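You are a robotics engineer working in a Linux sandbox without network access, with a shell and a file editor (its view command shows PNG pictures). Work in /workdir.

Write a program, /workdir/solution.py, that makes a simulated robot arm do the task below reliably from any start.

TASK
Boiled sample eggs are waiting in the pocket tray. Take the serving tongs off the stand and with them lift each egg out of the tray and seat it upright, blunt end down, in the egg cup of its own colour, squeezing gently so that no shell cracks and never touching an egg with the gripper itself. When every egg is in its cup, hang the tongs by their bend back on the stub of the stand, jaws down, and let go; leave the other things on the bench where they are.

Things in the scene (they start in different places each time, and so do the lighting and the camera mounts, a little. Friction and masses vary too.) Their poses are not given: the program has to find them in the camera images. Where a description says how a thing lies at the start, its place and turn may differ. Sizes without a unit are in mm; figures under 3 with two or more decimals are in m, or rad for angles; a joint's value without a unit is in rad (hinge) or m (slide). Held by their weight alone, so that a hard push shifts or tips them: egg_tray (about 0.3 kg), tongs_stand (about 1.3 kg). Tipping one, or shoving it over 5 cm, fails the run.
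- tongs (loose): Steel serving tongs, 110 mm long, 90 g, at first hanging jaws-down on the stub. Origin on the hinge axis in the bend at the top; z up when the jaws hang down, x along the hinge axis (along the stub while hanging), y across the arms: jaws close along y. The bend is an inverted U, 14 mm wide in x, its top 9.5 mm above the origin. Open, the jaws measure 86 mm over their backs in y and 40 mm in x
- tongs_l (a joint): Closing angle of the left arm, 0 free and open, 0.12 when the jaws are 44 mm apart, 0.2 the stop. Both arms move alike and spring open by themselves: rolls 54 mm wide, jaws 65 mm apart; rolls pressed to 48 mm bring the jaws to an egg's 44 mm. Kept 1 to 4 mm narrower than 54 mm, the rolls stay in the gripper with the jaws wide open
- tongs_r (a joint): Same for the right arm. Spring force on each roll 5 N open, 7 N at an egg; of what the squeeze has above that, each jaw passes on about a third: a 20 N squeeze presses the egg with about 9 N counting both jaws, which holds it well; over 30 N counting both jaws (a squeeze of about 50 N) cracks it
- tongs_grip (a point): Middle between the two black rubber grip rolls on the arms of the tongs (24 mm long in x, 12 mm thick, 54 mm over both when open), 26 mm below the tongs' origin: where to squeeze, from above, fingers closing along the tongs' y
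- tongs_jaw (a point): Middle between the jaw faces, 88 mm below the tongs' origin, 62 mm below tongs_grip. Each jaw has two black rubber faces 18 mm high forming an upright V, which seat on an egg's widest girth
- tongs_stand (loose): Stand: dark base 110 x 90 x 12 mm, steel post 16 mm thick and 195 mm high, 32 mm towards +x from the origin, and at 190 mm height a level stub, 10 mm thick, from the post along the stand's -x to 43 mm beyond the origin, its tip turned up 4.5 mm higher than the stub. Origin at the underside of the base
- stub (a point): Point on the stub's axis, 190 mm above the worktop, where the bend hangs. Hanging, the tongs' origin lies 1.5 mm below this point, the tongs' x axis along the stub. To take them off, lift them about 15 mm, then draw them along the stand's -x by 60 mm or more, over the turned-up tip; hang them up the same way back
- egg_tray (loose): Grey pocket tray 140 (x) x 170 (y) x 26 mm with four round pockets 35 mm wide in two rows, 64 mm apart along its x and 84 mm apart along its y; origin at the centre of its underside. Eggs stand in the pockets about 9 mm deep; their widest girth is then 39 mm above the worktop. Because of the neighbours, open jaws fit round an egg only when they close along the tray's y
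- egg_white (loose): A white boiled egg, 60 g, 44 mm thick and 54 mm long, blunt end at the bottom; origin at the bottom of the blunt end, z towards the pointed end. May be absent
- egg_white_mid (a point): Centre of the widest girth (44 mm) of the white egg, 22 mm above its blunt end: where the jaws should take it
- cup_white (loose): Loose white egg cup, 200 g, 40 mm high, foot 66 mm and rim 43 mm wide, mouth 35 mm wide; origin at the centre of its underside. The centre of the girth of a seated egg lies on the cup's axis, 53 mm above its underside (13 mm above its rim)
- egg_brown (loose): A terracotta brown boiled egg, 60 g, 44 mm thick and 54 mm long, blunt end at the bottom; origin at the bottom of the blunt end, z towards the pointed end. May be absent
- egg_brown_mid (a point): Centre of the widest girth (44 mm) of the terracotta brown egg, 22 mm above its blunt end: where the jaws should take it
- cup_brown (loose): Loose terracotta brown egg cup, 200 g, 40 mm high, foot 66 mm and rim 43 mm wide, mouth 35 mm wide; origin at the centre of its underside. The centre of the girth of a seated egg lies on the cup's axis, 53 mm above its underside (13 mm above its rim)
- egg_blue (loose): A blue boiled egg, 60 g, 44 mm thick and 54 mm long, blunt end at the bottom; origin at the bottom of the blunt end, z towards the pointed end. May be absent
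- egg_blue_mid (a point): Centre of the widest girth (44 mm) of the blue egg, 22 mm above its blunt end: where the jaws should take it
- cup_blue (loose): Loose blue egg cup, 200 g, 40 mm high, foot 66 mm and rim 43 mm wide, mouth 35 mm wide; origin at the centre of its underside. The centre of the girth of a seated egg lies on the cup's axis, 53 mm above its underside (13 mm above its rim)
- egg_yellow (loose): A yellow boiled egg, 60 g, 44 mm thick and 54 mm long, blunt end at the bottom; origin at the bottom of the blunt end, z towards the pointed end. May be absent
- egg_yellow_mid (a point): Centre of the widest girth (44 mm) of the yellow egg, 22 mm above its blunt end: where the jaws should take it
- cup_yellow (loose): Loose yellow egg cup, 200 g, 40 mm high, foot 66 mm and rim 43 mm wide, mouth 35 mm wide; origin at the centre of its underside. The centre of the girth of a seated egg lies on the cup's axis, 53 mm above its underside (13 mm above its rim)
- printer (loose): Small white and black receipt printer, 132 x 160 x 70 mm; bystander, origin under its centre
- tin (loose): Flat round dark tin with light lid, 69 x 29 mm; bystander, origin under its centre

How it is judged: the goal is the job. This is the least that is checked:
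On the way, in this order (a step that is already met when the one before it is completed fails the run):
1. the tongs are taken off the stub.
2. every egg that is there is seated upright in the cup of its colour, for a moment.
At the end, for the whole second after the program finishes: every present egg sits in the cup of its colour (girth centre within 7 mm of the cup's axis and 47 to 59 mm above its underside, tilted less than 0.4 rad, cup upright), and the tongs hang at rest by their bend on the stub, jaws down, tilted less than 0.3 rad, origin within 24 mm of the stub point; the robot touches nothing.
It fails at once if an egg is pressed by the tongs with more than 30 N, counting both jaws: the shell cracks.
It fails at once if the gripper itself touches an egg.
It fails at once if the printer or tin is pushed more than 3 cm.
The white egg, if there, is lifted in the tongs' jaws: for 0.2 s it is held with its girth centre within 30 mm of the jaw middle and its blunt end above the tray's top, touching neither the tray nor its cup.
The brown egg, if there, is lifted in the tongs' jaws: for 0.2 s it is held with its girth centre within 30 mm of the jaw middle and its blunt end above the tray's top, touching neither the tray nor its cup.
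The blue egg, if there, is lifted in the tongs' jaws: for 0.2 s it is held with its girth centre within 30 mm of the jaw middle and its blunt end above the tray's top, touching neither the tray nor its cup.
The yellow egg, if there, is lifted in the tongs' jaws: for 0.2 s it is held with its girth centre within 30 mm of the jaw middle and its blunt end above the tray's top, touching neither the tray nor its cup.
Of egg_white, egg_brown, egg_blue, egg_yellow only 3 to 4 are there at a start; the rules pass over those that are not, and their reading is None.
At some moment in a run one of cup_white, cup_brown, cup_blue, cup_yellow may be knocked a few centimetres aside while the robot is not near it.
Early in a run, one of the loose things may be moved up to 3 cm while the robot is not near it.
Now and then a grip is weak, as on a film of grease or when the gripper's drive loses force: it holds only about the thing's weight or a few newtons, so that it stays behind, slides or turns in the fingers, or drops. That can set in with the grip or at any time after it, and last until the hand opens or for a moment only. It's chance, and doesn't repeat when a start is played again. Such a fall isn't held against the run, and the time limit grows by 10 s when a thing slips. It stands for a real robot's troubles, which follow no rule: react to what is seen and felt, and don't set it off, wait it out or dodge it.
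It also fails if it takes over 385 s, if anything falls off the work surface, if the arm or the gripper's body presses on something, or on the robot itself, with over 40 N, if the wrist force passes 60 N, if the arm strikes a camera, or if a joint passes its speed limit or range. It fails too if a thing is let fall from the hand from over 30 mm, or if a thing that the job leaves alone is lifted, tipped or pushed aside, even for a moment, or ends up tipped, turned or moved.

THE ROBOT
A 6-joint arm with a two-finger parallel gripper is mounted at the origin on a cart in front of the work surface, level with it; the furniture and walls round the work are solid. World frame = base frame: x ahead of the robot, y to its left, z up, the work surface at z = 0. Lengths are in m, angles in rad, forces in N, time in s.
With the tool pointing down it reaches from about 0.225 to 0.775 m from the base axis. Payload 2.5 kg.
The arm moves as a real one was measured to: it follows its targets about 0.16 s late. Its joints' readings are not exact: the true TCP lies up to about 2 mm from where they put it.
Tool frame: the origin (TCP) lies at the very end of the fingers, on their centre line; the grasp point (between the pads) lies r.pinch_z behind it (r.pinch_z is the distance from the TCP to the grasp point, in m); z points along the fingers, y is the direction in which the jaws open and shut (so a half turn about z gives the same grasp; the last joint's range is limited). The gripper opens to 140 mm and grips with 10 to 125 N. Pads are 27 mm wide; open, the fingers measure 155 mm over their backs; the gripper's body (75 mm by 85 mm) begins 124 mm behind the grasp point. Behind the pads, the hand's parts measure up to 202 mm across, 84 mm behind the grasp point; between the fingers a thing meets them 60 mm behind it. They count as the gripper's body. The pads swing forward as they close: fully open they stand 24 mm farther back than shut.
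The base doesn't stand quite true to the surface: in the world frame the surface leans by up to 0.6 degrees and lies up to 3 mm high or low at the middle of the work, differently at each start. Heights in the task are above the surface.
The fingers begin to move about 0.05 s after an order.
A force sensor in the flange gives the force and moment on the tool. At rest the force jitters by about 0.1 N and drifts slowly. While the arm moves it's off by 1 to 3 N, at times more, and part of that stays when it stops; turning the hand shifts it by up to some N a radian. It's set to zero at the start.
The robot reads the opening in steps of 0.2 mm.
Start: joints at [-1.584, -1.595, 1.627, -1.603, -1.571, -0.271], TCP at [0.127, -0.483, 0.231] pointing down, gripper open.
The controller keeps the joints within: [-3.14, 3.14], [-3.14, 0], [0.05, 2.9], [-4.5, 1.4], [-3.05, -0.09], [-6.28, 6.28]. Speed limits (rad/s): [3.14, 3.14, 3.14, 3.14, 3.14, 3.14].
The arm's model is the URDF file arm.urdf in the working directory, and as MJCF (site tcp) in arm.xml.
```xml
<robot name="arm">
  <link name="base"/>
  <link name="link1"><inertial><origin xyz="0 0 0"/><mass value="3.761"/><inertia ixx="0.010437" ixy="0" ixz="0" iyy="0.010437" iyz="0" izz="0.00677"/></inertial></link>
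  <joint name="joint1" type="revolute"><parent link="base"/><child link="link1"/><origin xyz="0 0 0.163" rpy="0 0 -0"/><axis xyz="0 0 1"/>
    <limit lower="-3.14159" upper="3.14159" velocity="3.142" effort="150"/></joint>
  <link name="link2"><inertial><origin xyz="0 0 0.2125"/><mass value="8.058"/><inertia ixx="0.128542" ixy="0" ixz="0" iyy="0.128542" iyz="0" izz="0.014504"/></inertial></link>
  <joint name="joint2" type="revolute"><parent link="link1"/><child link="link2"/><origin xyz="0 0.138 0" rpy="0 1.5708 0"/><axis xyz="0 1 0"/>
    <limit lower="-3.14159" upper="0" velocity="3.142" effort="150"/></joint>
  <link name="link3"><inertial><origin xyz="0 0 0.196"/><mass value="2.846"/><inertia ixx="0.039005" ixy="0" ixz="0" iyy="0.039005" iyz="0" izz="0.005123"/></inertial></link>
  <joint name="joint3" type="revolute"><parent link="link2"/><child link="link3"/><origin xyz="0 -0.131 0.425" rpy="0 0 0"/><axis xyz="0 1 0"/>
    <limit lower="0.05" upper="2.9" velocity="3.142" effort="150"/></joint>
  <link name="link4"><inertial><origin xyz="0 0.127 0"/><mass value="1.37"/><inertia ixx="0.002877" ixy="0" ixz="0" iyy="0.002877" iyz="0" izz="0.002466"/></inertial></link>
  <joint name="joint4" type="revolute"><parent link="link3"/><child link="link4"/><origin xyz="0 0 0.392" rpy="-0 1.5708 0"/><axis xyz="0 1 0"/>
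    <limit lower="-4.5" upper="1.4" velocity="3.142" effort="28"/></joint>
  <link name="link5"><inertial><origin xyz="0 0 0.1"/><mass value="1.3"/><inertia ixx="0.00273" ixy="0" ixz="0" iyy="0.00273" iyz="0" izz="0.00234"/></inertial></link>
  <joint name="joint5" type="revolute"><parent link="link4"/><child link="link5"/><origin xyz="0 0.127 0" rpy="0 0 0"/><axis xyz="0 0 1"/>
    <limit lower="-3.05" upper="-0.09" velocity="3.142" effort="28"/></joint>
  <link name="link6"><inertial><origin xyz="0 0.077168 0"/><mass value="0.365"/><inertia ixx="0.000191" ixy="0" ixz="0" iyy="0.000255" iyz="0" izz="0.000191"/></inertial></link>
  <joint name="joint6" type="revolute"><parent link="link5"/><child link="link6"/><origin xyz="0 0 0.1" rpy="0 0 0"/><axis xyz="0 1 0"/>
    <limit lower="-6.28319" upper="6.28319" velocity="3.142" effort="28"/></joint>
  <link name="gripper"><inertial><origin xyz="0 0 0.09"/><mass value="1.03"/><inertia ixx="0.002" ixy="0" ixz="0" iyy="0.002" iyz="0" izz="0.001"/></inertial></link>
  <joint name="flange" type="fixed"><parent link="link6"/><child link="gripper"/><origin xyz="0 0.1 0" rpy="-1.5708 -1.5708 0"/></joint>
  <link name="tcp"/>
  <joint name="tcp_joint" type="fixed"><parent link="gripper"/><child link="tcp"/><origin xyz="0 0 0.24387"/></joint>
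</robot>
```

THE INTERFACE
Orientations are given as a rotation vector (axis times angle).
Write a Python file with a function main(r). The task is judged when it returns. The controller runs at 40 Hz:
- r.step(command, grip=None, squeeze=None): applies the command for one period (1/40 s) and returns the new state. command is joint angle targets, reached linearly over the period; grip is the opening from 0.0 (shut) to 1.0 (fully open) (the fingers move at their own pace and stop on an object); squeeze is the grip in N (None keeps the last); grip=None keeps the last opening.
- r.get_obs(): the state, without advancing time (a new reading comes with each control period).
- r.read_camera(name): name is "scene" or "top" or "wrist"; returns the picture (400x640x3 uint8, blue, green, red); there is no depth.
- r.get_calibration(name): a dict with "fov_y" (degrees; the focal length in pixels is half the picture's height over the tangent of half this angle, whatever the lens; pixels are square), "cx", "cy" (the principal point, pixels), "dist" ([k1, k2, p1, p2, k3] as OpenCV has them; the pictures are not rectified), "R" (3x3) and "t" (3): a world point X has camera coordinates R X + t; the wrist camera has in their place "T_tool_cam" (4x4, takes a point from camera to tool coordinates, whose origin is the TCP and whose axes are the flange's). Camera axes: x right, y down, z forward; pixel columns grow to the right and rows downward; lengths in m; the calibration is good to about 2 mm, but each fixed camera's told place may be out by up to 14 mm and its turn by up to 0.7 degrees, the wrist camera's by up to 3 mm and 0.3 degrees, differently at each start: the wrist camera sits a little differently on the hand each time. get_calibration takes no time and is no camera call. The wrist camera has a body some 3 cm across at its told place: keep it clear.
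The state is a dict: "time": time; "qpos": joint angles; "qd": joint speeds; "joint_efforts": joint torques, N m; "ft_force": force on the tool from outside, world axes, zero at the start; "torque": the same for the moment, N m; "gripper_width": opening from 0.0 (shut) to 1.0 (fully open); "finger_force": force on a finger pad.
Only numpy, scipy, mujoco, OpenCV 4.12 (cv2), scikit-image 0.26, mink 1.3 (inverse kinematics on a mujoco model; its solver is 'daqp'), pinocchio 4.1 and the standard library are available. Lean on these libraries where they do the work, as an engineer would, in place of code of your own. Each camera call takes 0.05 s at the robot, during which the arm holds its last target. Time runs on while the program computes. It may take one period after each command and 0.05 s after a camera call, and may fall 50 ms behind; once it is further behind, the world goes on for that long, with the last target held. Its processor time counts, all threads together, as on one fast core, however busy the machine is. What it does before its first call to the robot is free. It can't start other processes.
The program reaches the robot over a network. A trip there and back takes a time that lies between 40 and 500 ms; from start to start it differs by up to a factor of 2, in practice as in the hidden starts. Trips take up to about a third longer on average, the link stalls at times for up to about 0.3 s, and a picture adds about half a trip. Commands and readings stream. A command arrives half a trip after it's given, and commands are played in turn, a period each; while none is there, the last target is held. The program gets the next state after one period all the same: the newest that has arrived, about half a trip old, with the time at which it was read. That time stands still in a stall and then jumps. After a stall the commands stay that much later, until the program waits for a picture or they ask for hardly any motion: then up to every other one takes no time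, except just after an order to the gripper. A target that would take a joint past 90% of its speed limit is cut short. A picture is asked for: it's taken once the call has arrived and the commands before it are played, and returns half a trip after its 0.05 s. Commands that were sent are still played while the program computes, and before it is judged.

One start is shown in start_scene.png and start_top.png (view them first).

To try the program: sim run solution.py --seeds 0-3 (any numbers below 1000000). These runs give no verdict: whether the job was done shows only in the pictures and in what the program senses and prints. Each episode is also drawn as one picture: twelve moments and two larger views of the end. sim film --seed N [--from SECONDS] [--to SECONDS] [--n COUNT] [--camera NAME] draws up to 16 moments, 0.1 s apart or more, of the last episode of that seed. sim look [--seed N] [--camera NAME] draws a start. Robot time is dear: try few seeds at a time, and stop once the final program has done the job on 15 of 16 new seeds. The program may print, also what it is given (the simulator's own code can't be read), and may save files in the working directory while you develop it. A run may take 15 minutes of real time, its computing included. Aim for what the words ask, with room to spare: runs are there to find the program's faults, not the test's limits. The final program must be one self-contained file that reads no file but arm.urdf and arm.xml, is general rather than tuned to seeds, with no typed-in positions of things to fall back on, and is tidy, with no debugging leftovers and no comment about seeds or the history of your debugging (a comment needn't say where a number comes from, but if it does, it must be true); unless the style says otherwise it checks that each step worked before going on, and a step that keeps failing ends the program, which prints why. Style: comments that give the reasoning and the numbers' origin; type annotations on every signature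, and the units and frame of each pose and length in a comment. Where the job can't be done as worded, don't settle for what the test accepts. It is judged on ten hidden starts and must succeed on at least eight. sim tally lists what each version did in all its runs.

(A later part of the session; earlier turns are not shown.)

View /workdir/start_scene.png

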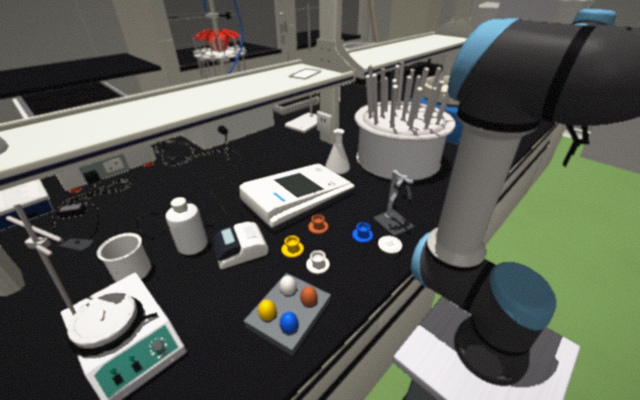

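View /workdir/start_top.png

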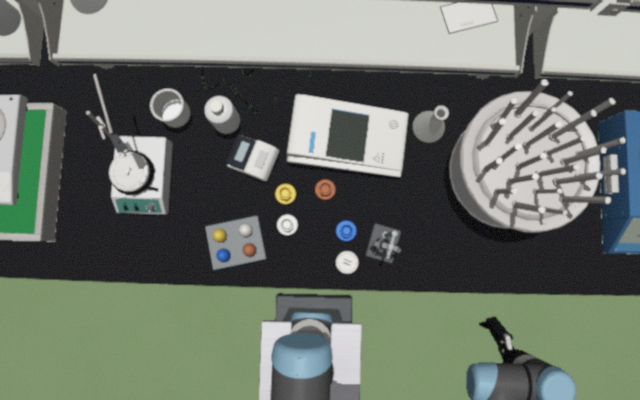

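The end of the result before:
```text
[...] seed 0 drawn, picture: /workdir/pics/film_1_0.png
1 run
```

```bash
cd /workdir; cat > base.py <<'E'
import numpy as np, cv2, pickle, mujoco, mink
from scipy.spatial.transform import Rotation as Rot
np.set_printoptions(precision=4,suppress=True,linewidth=160)
M=mujoco.MjModel.from_xml_path('arm.xml'); C=mink.Configuration(M)
task=mink.FrameTask('tcp','site',1.0,1.0)
def fk(q):
    C.update(np.asarray(q)); return C.get_transform_frame_to_world('tcp','site').as_matrix()
def ik(T,q):
    C.update(np.array(q)); task.set_target(mink.SE3.from_matrix(T))
    for _ in range(30):
        C.integrate_inplace(mink.solve_ik(C,[task],1.0,'daqp',1e-8),1.0)
        if np.linalg.norm(task.compute_error(C))<1e-6: break
    return C.q.copy()
def down(p,yaw,pitch=0):
    T=np.eye(4); T[:3,:3]=(Rot.from_euler('z',yaw)*Rot.from_euler('x',np.pi)*Rot.from_euler('y',pitch)).as_matrix(); T[:3,3]=p; return T
class A:
    def __init__(s,r): s.r=r; s.o=r.get_obs(); s.q=s.o['qpos'].copy(); s.shots=[]; s.log=[]
    def step(s,q=None,**k):
        if q is not None: s.q=q
        s.o=s.r.step(s.q,**k); s.log.append(dict(s.o,cmd=s.q.copy()))
    def wait(s,t,**k):
        for _ in range(int(t*40)): s.step(**k)
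    def move(s,T,v=0.25,w=1.2):
        T0=fk(s.q); d=T[:3,3]-T0[:3,3]; rv=Rot.from_matrix(T[:3,:3]@T0[:3,:3].T).as_rotvec()
        n=int(40*max(0.4,1.6*np.linalg.norm(d)/v,1.6*np.linalg.norm(rv)/w))
        for i in range(1,n+1):
            u=i/n; u=u**3*(10-15*u+6*u*u); X=np.eye(4); X[:3,3]=T0[:3,3]+u*d; X[:3,:3]=Rot.from_rotvec(u*rv).as_matrix()@T0[:3,:3]
            s.step(ik(X,s.q))
    def shot(s,names=('wrist',)):
        s.wait(0.7)
        for n in names:
            im=s.r.read_camera(n); s.wait(0.1); s.shots.append(dict(n=n,im=im,q=s.o['qpos'].copy(),cmd=s.q.copy(),t=s.o['time'],w=s.o['gripper_width']))
    def save(s,tag):
        cal={n:s.r.get_calibration(n) for n in ('scene','top','wrist')}
        key=int(cal['top']['cx']*1000)%100000
        pickle.dump(dict(cal=cal,shots=s.shots,log=s.log),open(f'd/{tag}_{key}.pk','wb')); print('saved',tag,key)
E
cat > bp.py <<'E'
exec(open('base.py').read())
import pickle
print(fk([-1.584, -1.595, 1.627, -1.603, -1.571, -0.271]))
R=np.array([[-0.003,-1,-0.0045],[-0.9952,0.0034,-0.098],[0.098,0.0042,-0.9952]]);t=np.array([0.0045,0.563,1.4652])
def bp(u,v,z):
    f=200/np.tan(np.radians(46.19/2)); K=np.array([[f,0,321.06],[0,f,196.36],[0,0,1]])
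    n=cv2.undistortPoints(np.array([[[u,v]]],float),K,np.array([-0.0604,0,0,0,0]))[0,0]
    d=R.T@np.r_[n,1]; c=-R.T@t; return c+d*(z-c[2])/d[2]
for a in [(386,200,.012),(230,208,.026),(318,216,.02),(320,291,0),(320,68,.4),(460,165,.15),(305,261,.03)]: print(a,bp(*a))
E
python bp.py
```

```text
[[ 0.255  -0.967  -0.0002  0.1276]
 [-0.967  -0.255  -0.0002 -0.4833]
 [ 0.0001  0.0003 -1.      0.2315]
 [ 0.      0.      0.      1.    ]]
(386, 200, 0.012) [ 0.5521 -0.206   0.012 ]
(230, 208, 0.026) [0.5269 0.2932 0.026 ]
(318, 216, 0.02) [0.5009 0.0127 0.02  ]
(320, 291, 0) [0.2627 0.0071 0.    ]
(320, 68, 0.4) [0.844  0.0028 0.4   ]
(460, 165, 0.15) [ 0.6426 -0.4084  0.15  ]
(305, 261, 0.03) [0.359  0.0537 0.03  ]
```

```bash
cd /workdir; cat base.py > p1.py; cat >> p1.py <<'E'
def main(r):
    a=A(r); a.shot(('top','scene'))
    T=fk(a.q); T[2,3]=0.32; a.move(T)
    a.move(down([0.33,-0.3,0.32],-1.3))
    a.move(down([0.47,-0.12,0.30],0)); a.shot()
    a.move(down([0.47,0.15,0.30],0)); a.shot()
    a.move(down([0.50,0.27,0.13],0)); a.shot()
    a.move(down([0.48,0.02,0.13],0)); a.shot()
    a.move(down([0.48,0.02,0.26],0))
    a.move(down([0.55,-0.19,0.24],0)); a.shot()
    a.move(down([0.55,-0.19,0.24],-np.pi/2)); a.shot()
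    a.move(down([0.55,-0.19,0.24],-np.pi)); a.shot()
    a.move(down([0.55,-0.19,0.24],-np.pi/2))
    a.move(down([0.55,-0.19,0.24],np.pi/2-0.01)); a.shot()
    a.move(down([0.55,-0.12,0.24],np.pi/2,-0.5)); a.shot()
    a.save('p1')
    for i,s in enumerate(a.shots): cv2.imwrite(f'd/p1_{i}.png',s['im'])
E
sim run p1.py --seeds 0; python -c "
import cv2,numpy as np
im=[cv2.imread(f'd/p1_{i}.png') for i in range(2,11)]
cv2.imwrite('m.png',np.vstack([np.hstack(im[i:i+3]) for i in (0,3,6)]))"
```

View /workdir/m.png

```text
seed 0: ran (36.03 s, 0.12 s of it while the program computed)
  peaks (forces smoothed over 0.04 s; joint_speed as a share of its limit): {'wrist_N': 2.48, 'joint_speed': 0.44}
  printed:
    saved p1 21059
seed 0 drawn, picture: /workdir/pics/film_2_0.png
1 run
```

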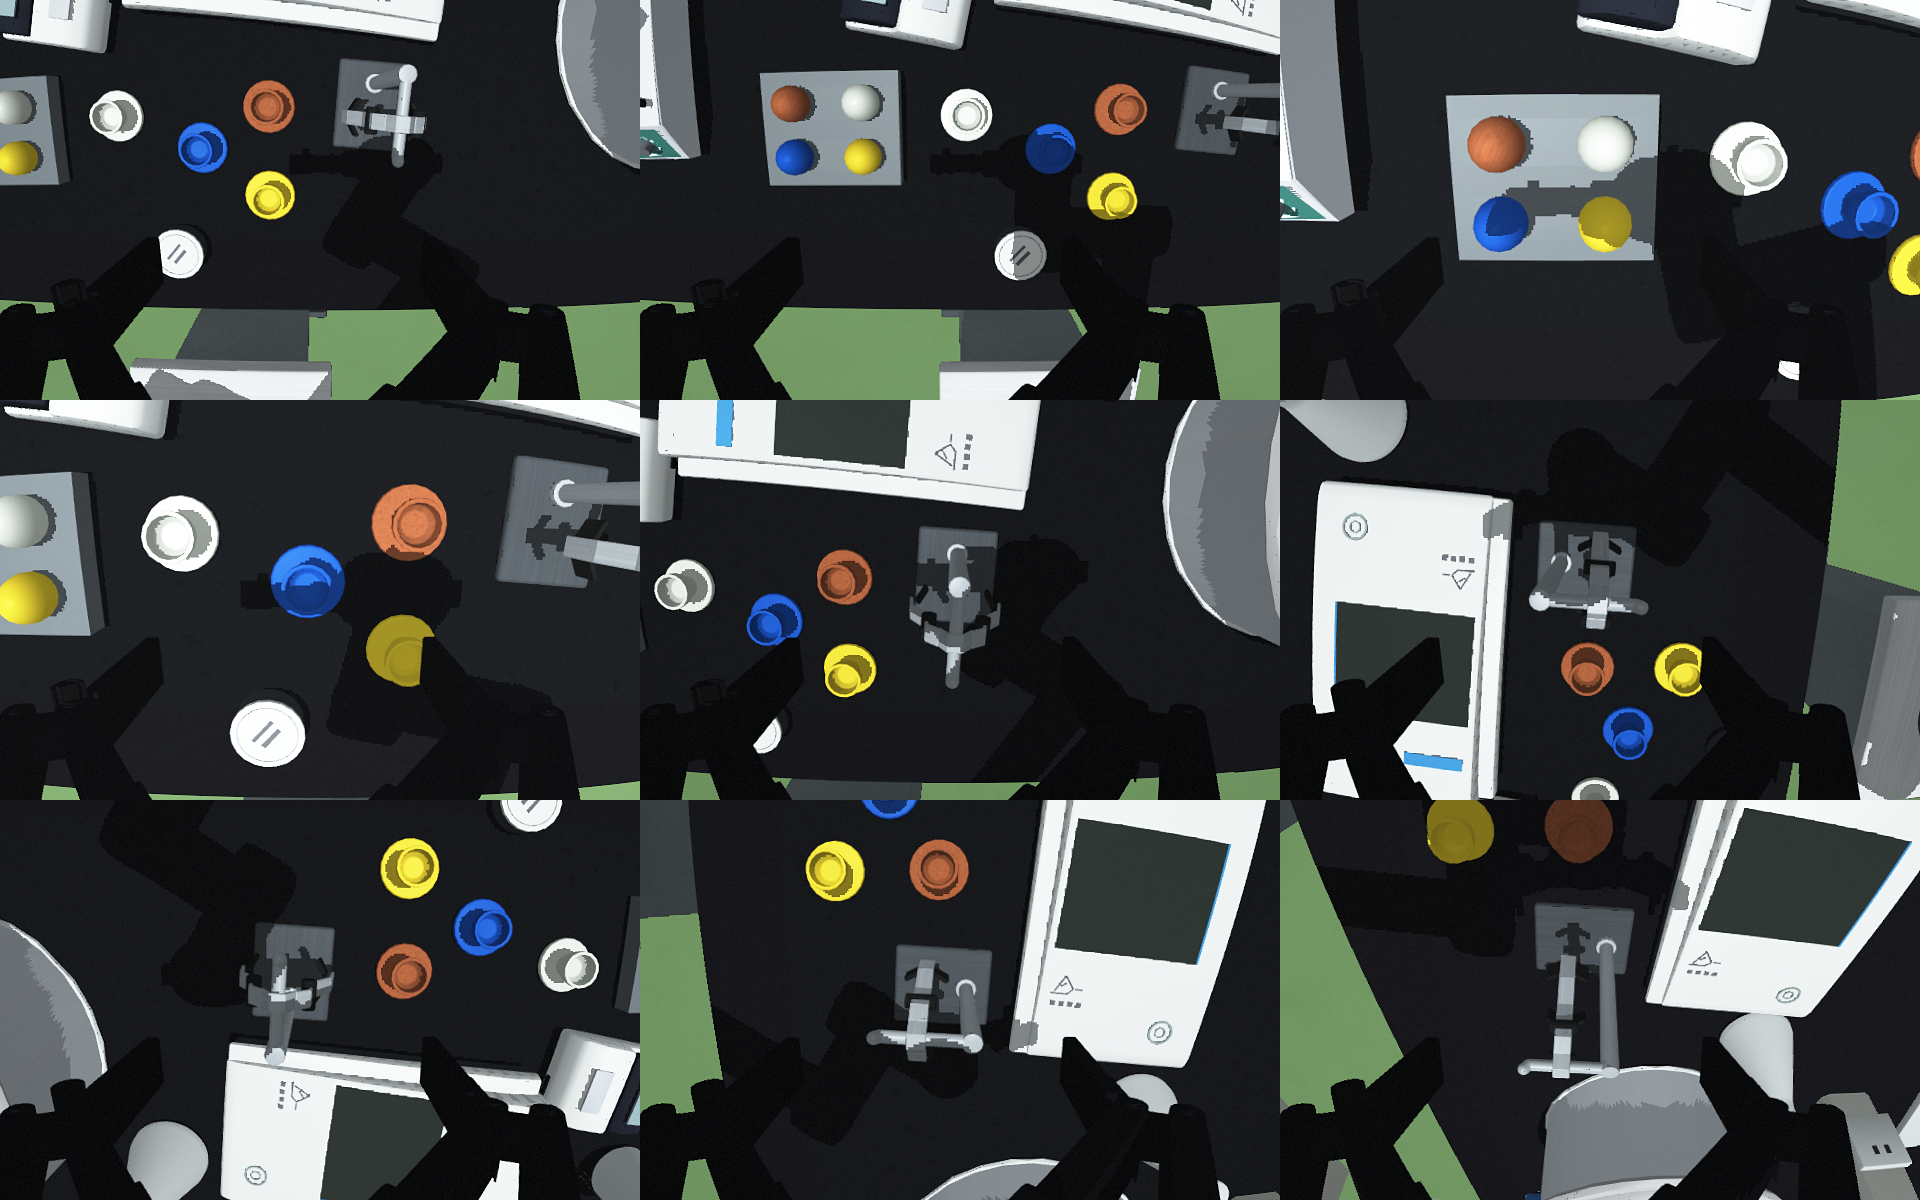

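```bash
cd /workdir; python -c "
import cv2,numpy as np
def c(i,x,y,w=200,h=200): 
    im=cv2.imread(f'd/p1_{i}.png')[y:y+h,x:x+w]; im=(255*(im/255.)**0.6).astype(np.uint8)
    return cv2.resize(im,(640,640),interpolation=cv2.INTER_CUBIC)
cv2.imwrite('m.png',np.vstack([np.hstack([c(2,280,20),c(6,220,110),c(7,210,80)]),np.hstack([c(8,190,100),c(9,200,110),c(10,200,90)])]))"
```

View /workdir/m.png

View /workdir/pics/film_2_0.png

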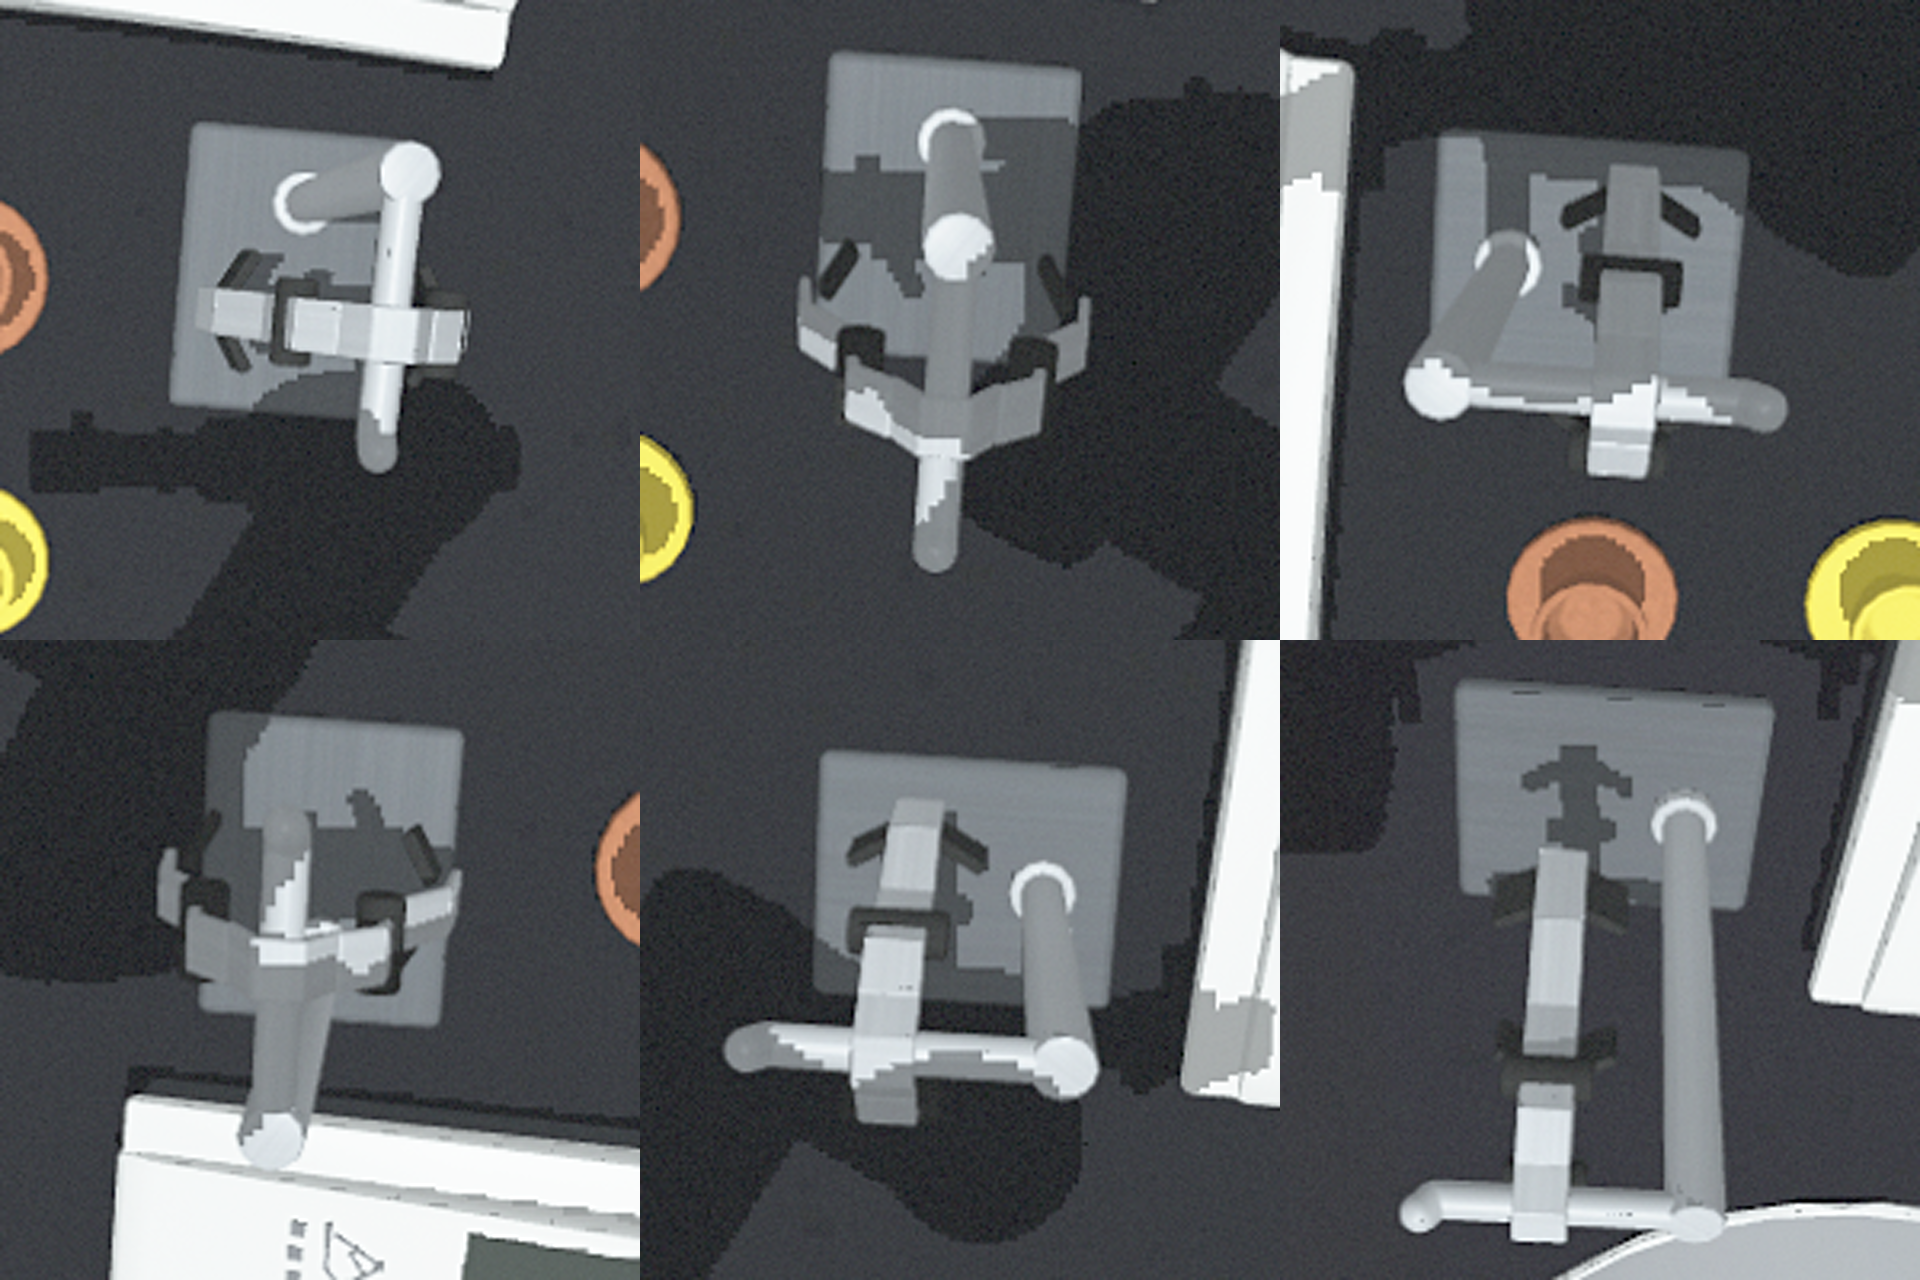

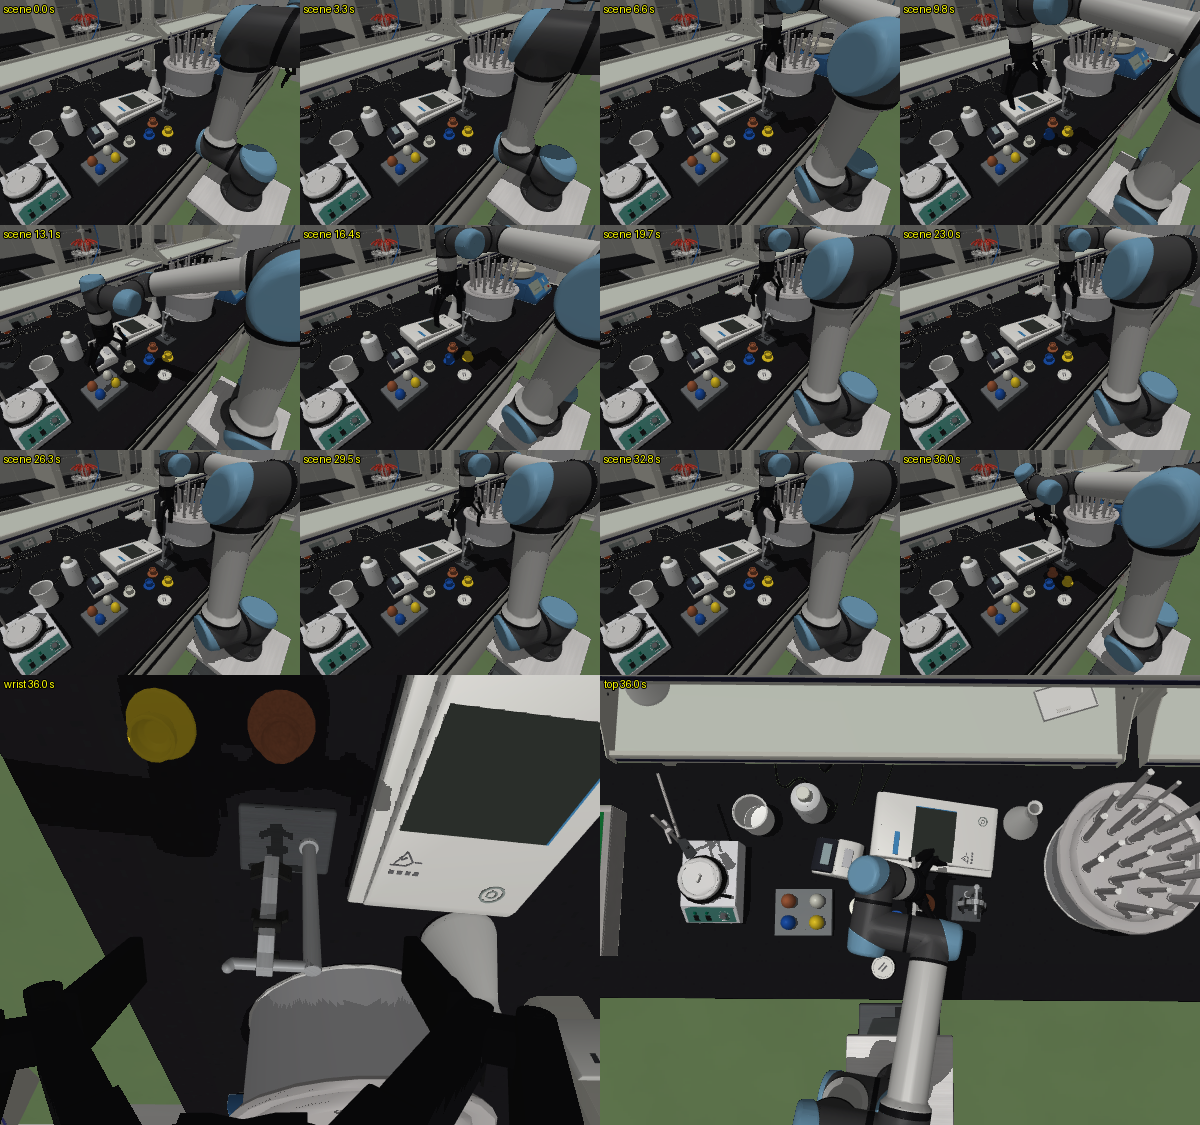

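```bash
cd /workdir; cat > v0.py <<'E'
exec(open('base.py').read())
from scipy.optimize import least_squares
from scipy.ndimage import map_coordinates
D=pickle.load(open('d/p1_21059.pk','rb')); cal=D['cal']['wrist']
f=200/np.tan(np.radians(cal['fov_y']/2)); K=np.array([[f,0,cal['cx']],[0,f,cal['cy']],[0,0,1]])
V=[dict(T=fk(s['q']),im=cv2.undistort(s['im'],K,cal['dist']),dq=s['q']-s['cmd']) for s in D['shots'] if s['n']=='wrist']
for v in V: v['g']=np.log(v['im'].max(2).astype(np.float32)+15); print(v['dq'])
def se3(p):
    T=np.eye(4); T[:3,:3]=Rot.from_rotvec(p[3:]).as_matrix(); T[:3,3]=p[:3]; return T
def ap(T,X): return X@T[:3,:3].T+T[:3,3]
def proj(Tcw,X,fs=0):
    P=ap(Tcw,X); return P[:,:2]/P[:,2:]*f*(1+fs)+K[:2,2]
def ring(r,z,n=48,c=(0,0)): a=np.arange(n)*2*np.pi/n; return np.c_[r*np.cos(a)+c[0],r*np.sin(a)+c[1],np.full(n,z)]
def box(a,b,z0,z1): return np.array([[x,y,z] for x in(-a,a) for y in(-b,b) for z in(z0,z1)])
cup=[np.r_[ring(.033,0),ring(.033,.003)],np.r_[ring(.0215,.04),ring(.0215,.03)]]
tray=[box(.07,.085,0,.026)]; base=[box(.055,.045,0,.012)]
def edges(parts,Tco,g,rng):
    H=[]
    for P in parts:
        uv=proj(Tco,P); i=cv2.convexHull(uv.astype(np.float32),returnPoints=False)[:,0]; H.append((P[i],uv[i]))
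    X=[];N=[]
    for k,(P,uv) in enumerate(H):
        e=np.roll(uv,-1,0)-uv; L=np.linalg.norm(e,axis=1); s=np.r_[0,np.cumsum(L)]; t=np.arange(1,s[-1],3.); j=np.searchsorted(s,t,side='right')-1
        x=P[j]+((t-s[j])/L[j])[:,None]*(np.roll(P,-1,0)-P)[j]; n=np.c_[e[j,1],-e[j,0]]/L[j,None]; u=proj(Tco,x)
        ok=(u>8).all(1)&(u<[632,392]).all(1)
        for m,(_,w) in enumerate(H):
            if m!=k: ok&=np.array([cv2.pointPolygonTest(w.astype(np.float32),tuple(p),True)<-1.5 for p in u])
        X.append(x[ok]);N.append(n[ok])
    X=np.vstack(X);N=np.vstack(N); u=proj(Tco,X)
    s=np.arange(-rng-1,rng+1.01,.5); p=u[:,None]+s[None,:,None]*N[:,None]
    pr=map_coordinates(g,[p[...,1],p[...,0]],order=1,mode='nearest')
    gr=pr[:,:-4]-pr[:,4:]; k=gr.argmax(1); ok=(gr.max(1)>.4)&(k>0)&(k<gr.shape[1]-1)
    lin=np.exp(pr); d=[]
    for i in np.where(ok)[0]:
        a=max(k[i]-1,0); w=np.maximum(-np.diff(lin[i,a:k[i]+6]),0); d.append((w*(s[a:a+len(w)]+.25)).sum()/w.sum())
    return X[ok],N[ok],u[ok]+np.array(d)[:,None]*N[ok]
def bp(v,u,z):
    T=v['T']@cal['T_tool_cam']; d=T[:3,:3]@np.linalg.solve(K,[*u,1]); return (T[:3,3]+d*(z-T[2,3])/d[2])[:2]
objs=[(cup,[*bp(V[0],u,0),0]) for u in [(114,115),(202,147),(269,106),(270,194)]]+[(tray,[*bp(V[1],(194,130),.026),0]),(base,[*bp(V[4],(318,178),.012),-.05])]
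x=np.r_[np.zeros(10),np.ravel([o[1] for o in objs])]
def Tco(x,v,k):
    o=x[10+3*k:13+3*k]
    return np.linalg.inv(v['T']@cal['T_tool_cam']@se3(x[:6]))@se3([.45,0,x[6],x[7],x[8],0])@se3([o[0]-.45,o[1],0,0,0,o[2]])
for rng in (8,5,3,2,2):
    E=[(i,k,*edges(o[0],Tco(x,v,k),v['g'],rng)) for i,v in enumerate(V) for k,o in enumerate(objs)]
    E=[e for e in E if len(e[2])>15]
    def res(x,sep=False):
        r=[((proj(Tco(x,V[i],k),X,x[9])-U)*N).sum(1) for i,k,X,N,U in E]
        return r if sep else np.r_[np.concatenate(r),x[:10]/[.002,.002,.002,.003,.003,.003,.003,.01,.01,.002],x[12:22:3]]
    x=least_squares(res,x,loss='soft_l1',f_scale=.5,x_scale=1e-3).x
    print(x[:10]*1000,np.median(abs(res(x))))
print(x[10:].reshape(-1,3))
for (i,k,X,N,U),r in zip(E,res(x,True)):
    s=least_squares(lambda p:r-np.c_[N,np.ones(len(N))]@p,np.zeros(3),loss='soft_l1',f_scale=.3); print(i,k,len(r),s.x.round(2),np.median(abs(s.fun)).round(2))
pickle.dump(x,open('d/x0.pk','wb'))
E
python v0.py
```

```text
[ 0. -0.  0. -0.  0.  0.]
[-0. -0.  0.  0.  0.  0.]
[ 0.  0.  0. -0.  0. -0.]
[ 0. -0.  0.  0.  0. -0.]
[ 0. -0. -0. -0.  0.  0.]
[ 0. -0.  0.  0.  0.  0.]
[ 0. -0.  0.  0. -0. -0.]
[ 0.  0. -0. -0. -0.  0.]
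[ 0. -0. -0.  0. -0. -0.]
[-2.4345 -2.2481 -1.8045  0.6321  4.7125 -7.3188  3.6826  5.2516  7.551   2.2148] 0.4999820148851052
[-2.1882 -2.4442 -1.9014  0.3464  4.3849 -7.3481  3.5118  5.659   8.6292  2.7527] 0.45462927328834063
[-2.2777 -2.3955 -1.7827  0.3795  4.5262 -7.2481  3.5789  5.9039  9.3372  2.1741] 0.4409877981988286
[-2.0658 -2.1145 -3.4289  0.2575  4.1564 -7.2326  5.0418  7.0033 10.5134  2.3156] 0.3953859733720655
[-1.9255 -1.6592 -5.6647  0.4127  3.8891 -7.1122  6.2858  9.2638  9.6482  3.7714] 0.39608619559823766
[[ 0.5354  0.1237  0.1541]
 [ 0.4933  0.0139 -0.9555]
 [ 0.5458 -0.0733 -0.2023]
 [ 0.4301 -0.0728 -0.1911]
 [ 0.5187  0.2912  0.0059]
 [ 0.5479 -0.2038 -0.069 ]]
0 0 55 [0.28 0.13 0.33] 0.32
0 1 42 [ 0.76 -0.1  -0.13] 0.19
0 2 56 [ 0.1   0.07 -0.11] 0.12
0 3 43 [ 0.16 -0.27 -0.25] 0.14
0 4 63 [-0.5  -0.08  0.02] 0.08
0 5 93 [-0.46 -0.14  0.07] 0.4
1 0 55 [-0.24  0.15 -0.19] 0.14
1 1 43 [-0.59 -0.   -0.2 ] 0.19
1 2 48 [-0.85  0.1   0.31] 0.31
1 3 51 [-0.44  0.32  0.25] 0.29
1 4 148 [-0.27  0.07  0.  ] 0.08
1 5 53 [0.45 0.25 0.58] 0.13
2 0 76 [-0.65 -0.13  0.07] 0.44
2 1 51 [-1.13 -0.24  0.11] 0.49
2 4 249 [0.26 0.02 0.12] 0.09
3 0 79 [ 0.39  0.13 -0.13] 0.46
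3 1 70 [-0.24 -0.29 -0.45] 0.23
3 2 65 [-1.54 -0.05 -0.38] 0.26
3 3 57 [-0.76 -0.02 -0.13] 0.34
3 4 105 [-0.13 -0.06 -0.04] 0.11
3 5 74 [0.25 0.4  0.77] 0.12
4 0 47 [ 1.11 -0.01 -0.18] 0.32
4 1 52 [0.51 0.24 0.51] 0.31
4 2 53 [ 0.77 -0.36  0.16] 0.29
4 3 56 [0.24 0.11 0.33] 0.39
4 5 72 [0.64 0.12 0.67] 0.23
5 0 18 [-0.08  1.47  1.47] 0.09
5 1 55 [ 0.11 -0.07  0.39] 0.33
5 2 53 [ 0.1  -0.36  0.54] 0.34
5 3 45 [0.54 0.1  0.49] 0.33
5 5 73 [0.25 0.21 0.7 ] 0.12
6 0 67 [0.45 0.41 0.43] 0.36
6 1 60 [0.05 0.2  0.39] 0.36
6 2 48 [-0.28 -0.33  0.04] 0.18
6 3 56 [-0.11  0.17 -0.24] 0.21
6 5 83 [-0.3   0.13  0.71] 0.22
7 2 65 [ 0.44  0.27 -0.1 ] 0.14
7 3 57 [ 0.57  0.22 -0.14] 0.22
7 5 94 [0.18 0.42 0.76] 0.14
8 2 32 [-0.2   1.38 -0.44] 0.2
8 3 31 [-0.2   1.1   0.05] 0.27
8 5 72 [-0.07  0.18  0.7 ] 0.12
```

```bash
cd /workdir; cat >> v0.py <<'E'
out=[]
for i,k in [(2,0),(2,1),(3,2),(3,0),(4,0),(8,2),(4,5),(2,4)]:
    v=V[i]; T=Tco(x,v,k); c=proj(T,np.array([[0,0,.02]]),x[9])[0]; h=55 if k<4 else 120; S=240/h
    A_=np.array([[S,0,-S*(c[0]-h)],[0,S,-S*(c[1]-h)]]); im=cv2.warpAffine((255*(v['im']/255.)**.6).astype(np.uint8),A_,(480,480),flags=cv2.INTER_CUBIC)
    for P in objs[k][0]:
        for u in proj(T,P,x[9]): cv2.circle(im,tuple((A_@[*u,1]).round().astype(int)),1,(255,0,255),-1)
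    out.append(im)
cv2.imwrite('m.png',np.vstack([np.hstack(out[:4]),np.hstack(out[4:])]))
E
python v0.py >/dev/null
```

View /workdir/m.png

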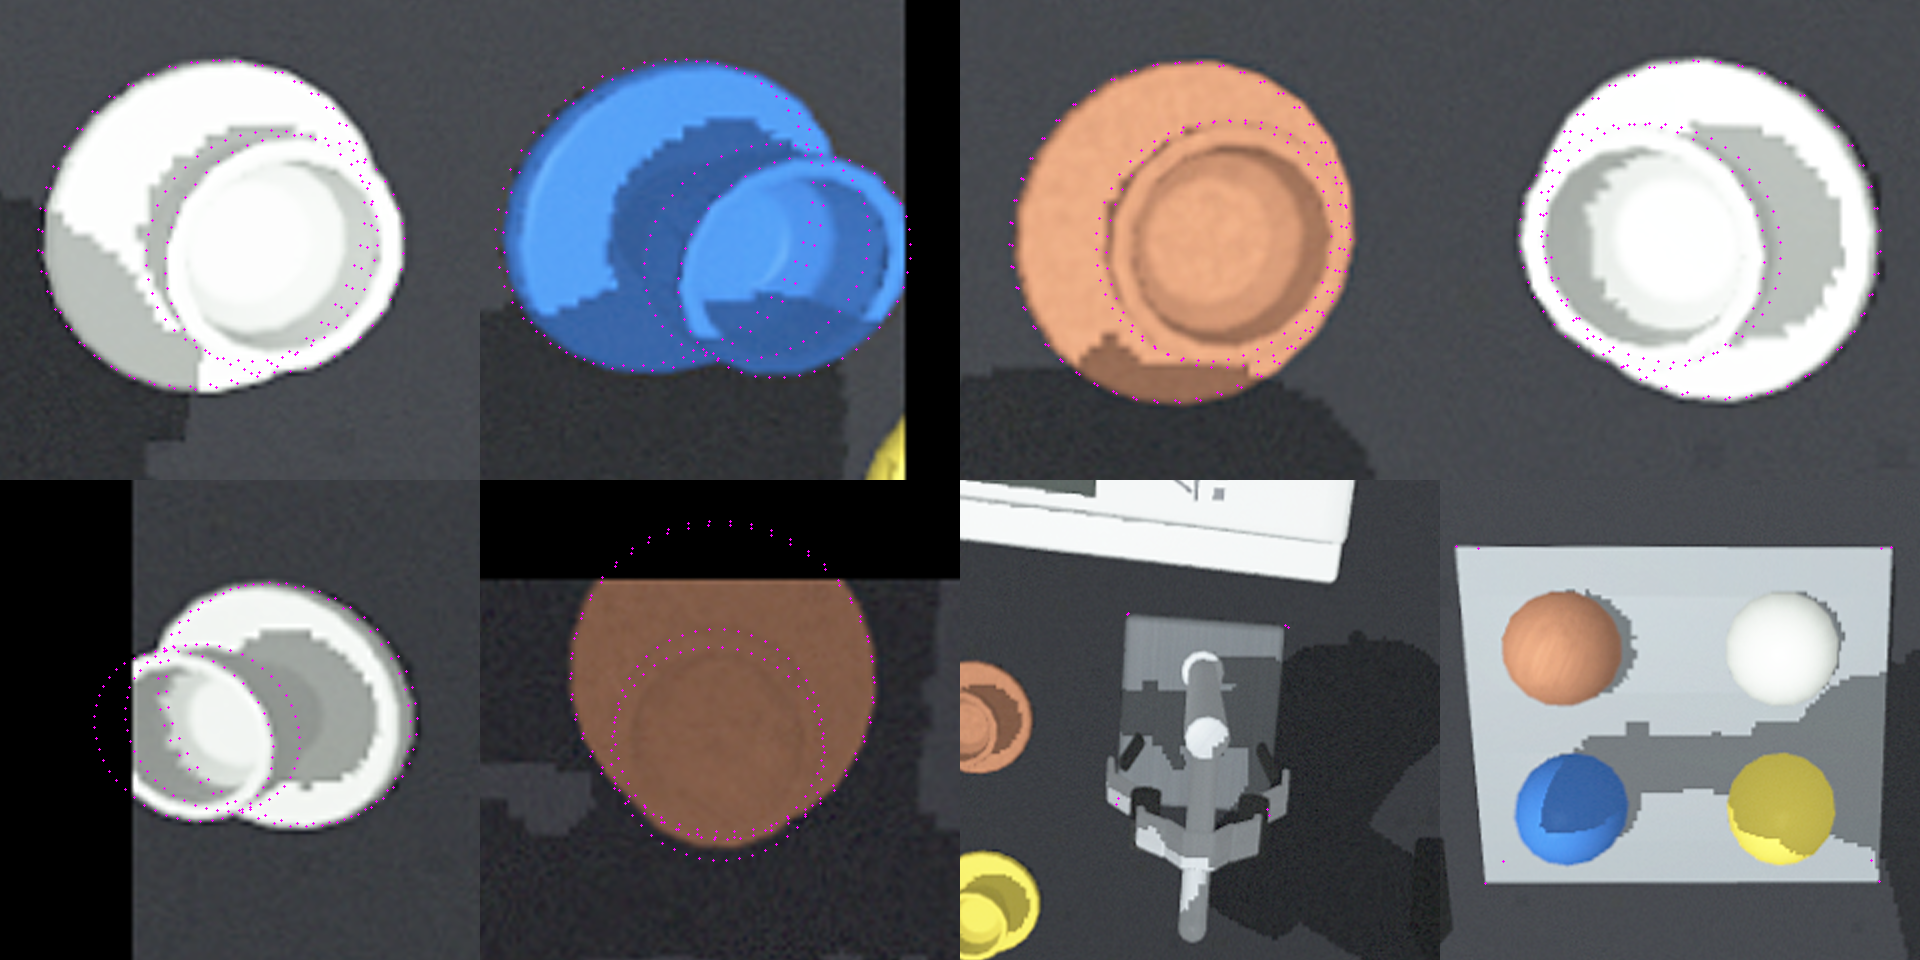

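```bash
cd /workdir; python - <<'E'
s=open('v0.py').read()
s=s[:s.index('for rng in')]
s+='''
g=np.array([.033,.000,.033,.007,.021,.039,.055,.045,.012])
def mk(g): return [np.r_[ring(g[0],g[1]),ring(g[2],g[3])],np.r_[ring(g[4],g[5]),ring(.017,.025)]],[box(g[6],g[7],0,g[8])]
for rng in (8,5,3,2,2,2):
    c,b=mk(g); P=[c]*4+[tray,b]
    E=[(i,k,*edges(P[k],Tco(x,v,k),v['g'],rng)) for i,v in enumerate(V) for k,o in enumerate(objs)]
    E=[e for e in E if len(e[2])>15]
    g0=g.copy()
    def adj(X,k,g):
        X=X.copy(); d=g-g0
        if k<4:
            r=np.linalg.norm(X[:,:2],axis=1); w=np.where(X[:,2]>.03,4,np.where(X[:,2]>(g0[1]+g0[3])/2,2,0))
            X[:,:2]*=(1+d[w]/r)[:,None]; X[:,2]+=d[w+1]
        if k==5: X*=g[6:]/g0[6:]
        return X
    def res(y,sep=False):
        x=y[:-9];g=y[-9:]
        r=[((proj(Tco(x,V[i],k),adj(X,k,g),x[9])-U)*N).sum(1) for i,k,X,N,U in E]
        return r if sep else np.r_[np.concatenate(r),x[:10]/[.002,.002,.002,.003,.003,.003,.003,.01,.01,.002],x[12:22:3],(g-g0)/.002,g[1]/.0005]
    y=least_squares(res,np.r_[x,g],loss='soft_l1',f_scale=.5,x_scale=1e-3).x; x=y[:-9]; g=y[-9:]
    print(x[:10]*1000,g*1000,np.median(abs(res(y))))
print(x[10:].reshape(-1,3))
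for (i,k,X,N,U),r in zip(E,res(y,True)):
    s=least_squares(lambda p:r-np.c_[N,np.ones(len(N))]@p,np.zeros(3),loss='soft_l1',f_scale=.3); print(i,k,len(r),s.x.round(2),np.median(abs(s.fun)).round(2))
pickle.dump(x,open('d/x0.pk','wb'))
'''
open('v1.py','w').write(s)
E
python v1.py
```

```text
[ 0. -0.  0. -0.  0.  0.]
[-0. -0.  0.  0.  0.  0.]
[ 0.  0.  0. -0.  0. -0.]
[ 0. -0.  0.  0.  0. -0.]
[ 0. -0. -0. -0.  0.  0.]
[ 0. -0.  0.  0.  0.  0.]
[ 0. -0.  0.  0. -0. -0.]
[ 0.  0. -0. -0. -0.  0.]
[ 0. -0. -0.  0. -0. -0.]
[-1.664  -2.5626  0.4139  0.0752  3.6361 -7.5717  3.8301 -1.198  -3.3939 -0.5259] [32.3573  0.488  32.5632  3.708  20.8488 37.0345 54.3791 44.6022  5.8555] 0.19375048279015422
[-1.553  -2.4323 -0.104   0.1943  3.5241 -7.6773  3.8874 -0.6192 -1.6115  0.0781] [32.2799  0.1946 32.6445  3.906  21.0386 37.3972 54.3431 44.418   6.3845] 0.17968922889143496
[-1.6115 -2.4274  0.023   0.2258  3.6396 -7.647   3.7788 -0.583  -1.2068 -0.0627] [32.2277  0.1114 32.6642  3.9294 21.0402 37.4874 54.344  44.3368  6.4271] 0.1812259647349439
[-1.496  -2.4011 -0.0561  0.252   3.4273 -7.6586  3.7452  0.0435 -1.2644 -0.0449] [32.1516 -0.0067 32.6749  3.9577 21.0482 37.5486 54.3393 44.2899  6.6557] 0.1832159560984569
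[-1.514  -2.3972 -0.0353  0.2195  3.4727 -7.6568  3.8175 -0.0896 -1.1573 -0.1927] [32.1169 -0.0473 32.6923  3.8694 21.0503 37.5389 54.3486 44.296   6.5811] 0.17979975984079066
[-1.5375 -2.4246 -0.0212  0.1674  3.5197 -7.6714  3.7775 -0.0021 -1.0878 -0.222 ] [32.0847 -0.0991 32.6922  3.887  21.0315 37.5996 54.3497 44.2988  6.6226] 0.18257011526300043
[[ 0.5352  0.1233  0.0056]
 [ 0.4934  0.0136 -0.0096]
 [ 0.5458 -0.0736  0.4614]
 [ 0.4307 -0.0732  0.0506]
 [ 0.5184  0.291   0.0057]
 [ 0.548  -0.2036 -0.0668]]
0 0 55 [ 0.34 -0.03  0.02] 0.08
0 1 44 [ 0.1  -0.12  0.05] 0.15
0 2 56 [-0.11 -0.05  0.02] 0.12
0 3 43 [-0.02 -0.18 -0.03] 0.09
0 4 63 [-0.34 -0.1   0.  ] 0.06
0 5 74 [ 0.13 -0.17 -0.06] 0.13
1 0 55 [0.06 0.09 0.05] 0.08
1 1 45 [ 0.1   0.08 -0.03] 0.11
1 2 52 [0.   0.11 0.02] 0.09
1 3 48 [-0.07  0.02  0.02] 0.13
1 4 147 [ 0.02  0.04 -0.15] 0.07
1 5 74 [-0.38  0.11  0.01] 0.17
2 0 76 [-0.17 -0.15 -0.29] 0.16
2 1 70 [ 0.02  0.02 -0.1 ] 0.09
2 4 250 [ 0.22  0.   -0.05] 0.1
3 0 76 [ 0.06  0.03 -0.19] 0.1
3 1 77 [-0.2  -0.05  0.  ] 0.11
3 2 73 [ 0.12 -0.13 -0.05] 0.16
3 3 56 [-0.09  0.01 -0.12] 0.13
3 4 106 [-0.41 -0.08 -0.1 ] 0.09
3 5 105 [-0.16 -0.02 -0.02] 0.17
4 0 49 [ 0.32 -0.03 -0.17] 0.19
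4 1 52 [0.19 0.02 0.13] 0.13
4 2 52 [-0.03 -0.04  0.07] 0.11
4 3 53 [ 0.11 -0.18  0.1 ] 0.05
4 5 74 [ 0.24 -0.16 -0.06] 0.14
5 0 16 [0.13 1.75 1.45] 0.07
5 1 53 [ 0.04 -0.07  0.08] 0.12
5 2 50 [0.02 0.08 0.16] 0.12
5 3 44 [ 0.05 -0.04  0.14] 0.17
5 5 76 [0.   0.3  0.04] 0.12
6 0 64 [ 0.32  0.03 -0.06] 0.13
6 1 58 [ 0.1  -0.03  0.23] 0.15
6 2 49 [0.16 0.15 0.1 ] 0.13
6 3 60 [0.15 0.12 0.07] 0.1
6 5 81 [-0.21  0.03 -0.  ] 0.21
7 2 65 [0.13 0.01 0.12] 0.16
7 3 52 [ 0.08 -0.01  0.04] 0.14
7 5 100 [ 0.08  0.15 -0.  ] 0.15
8 2 40 [-0.52  0.38 -0.21] 0.11
8 3 45 [-0.44  0.48 -0.16] 0.14
8 5 78 [-0.25 -0.22  0.03] 0.11
```

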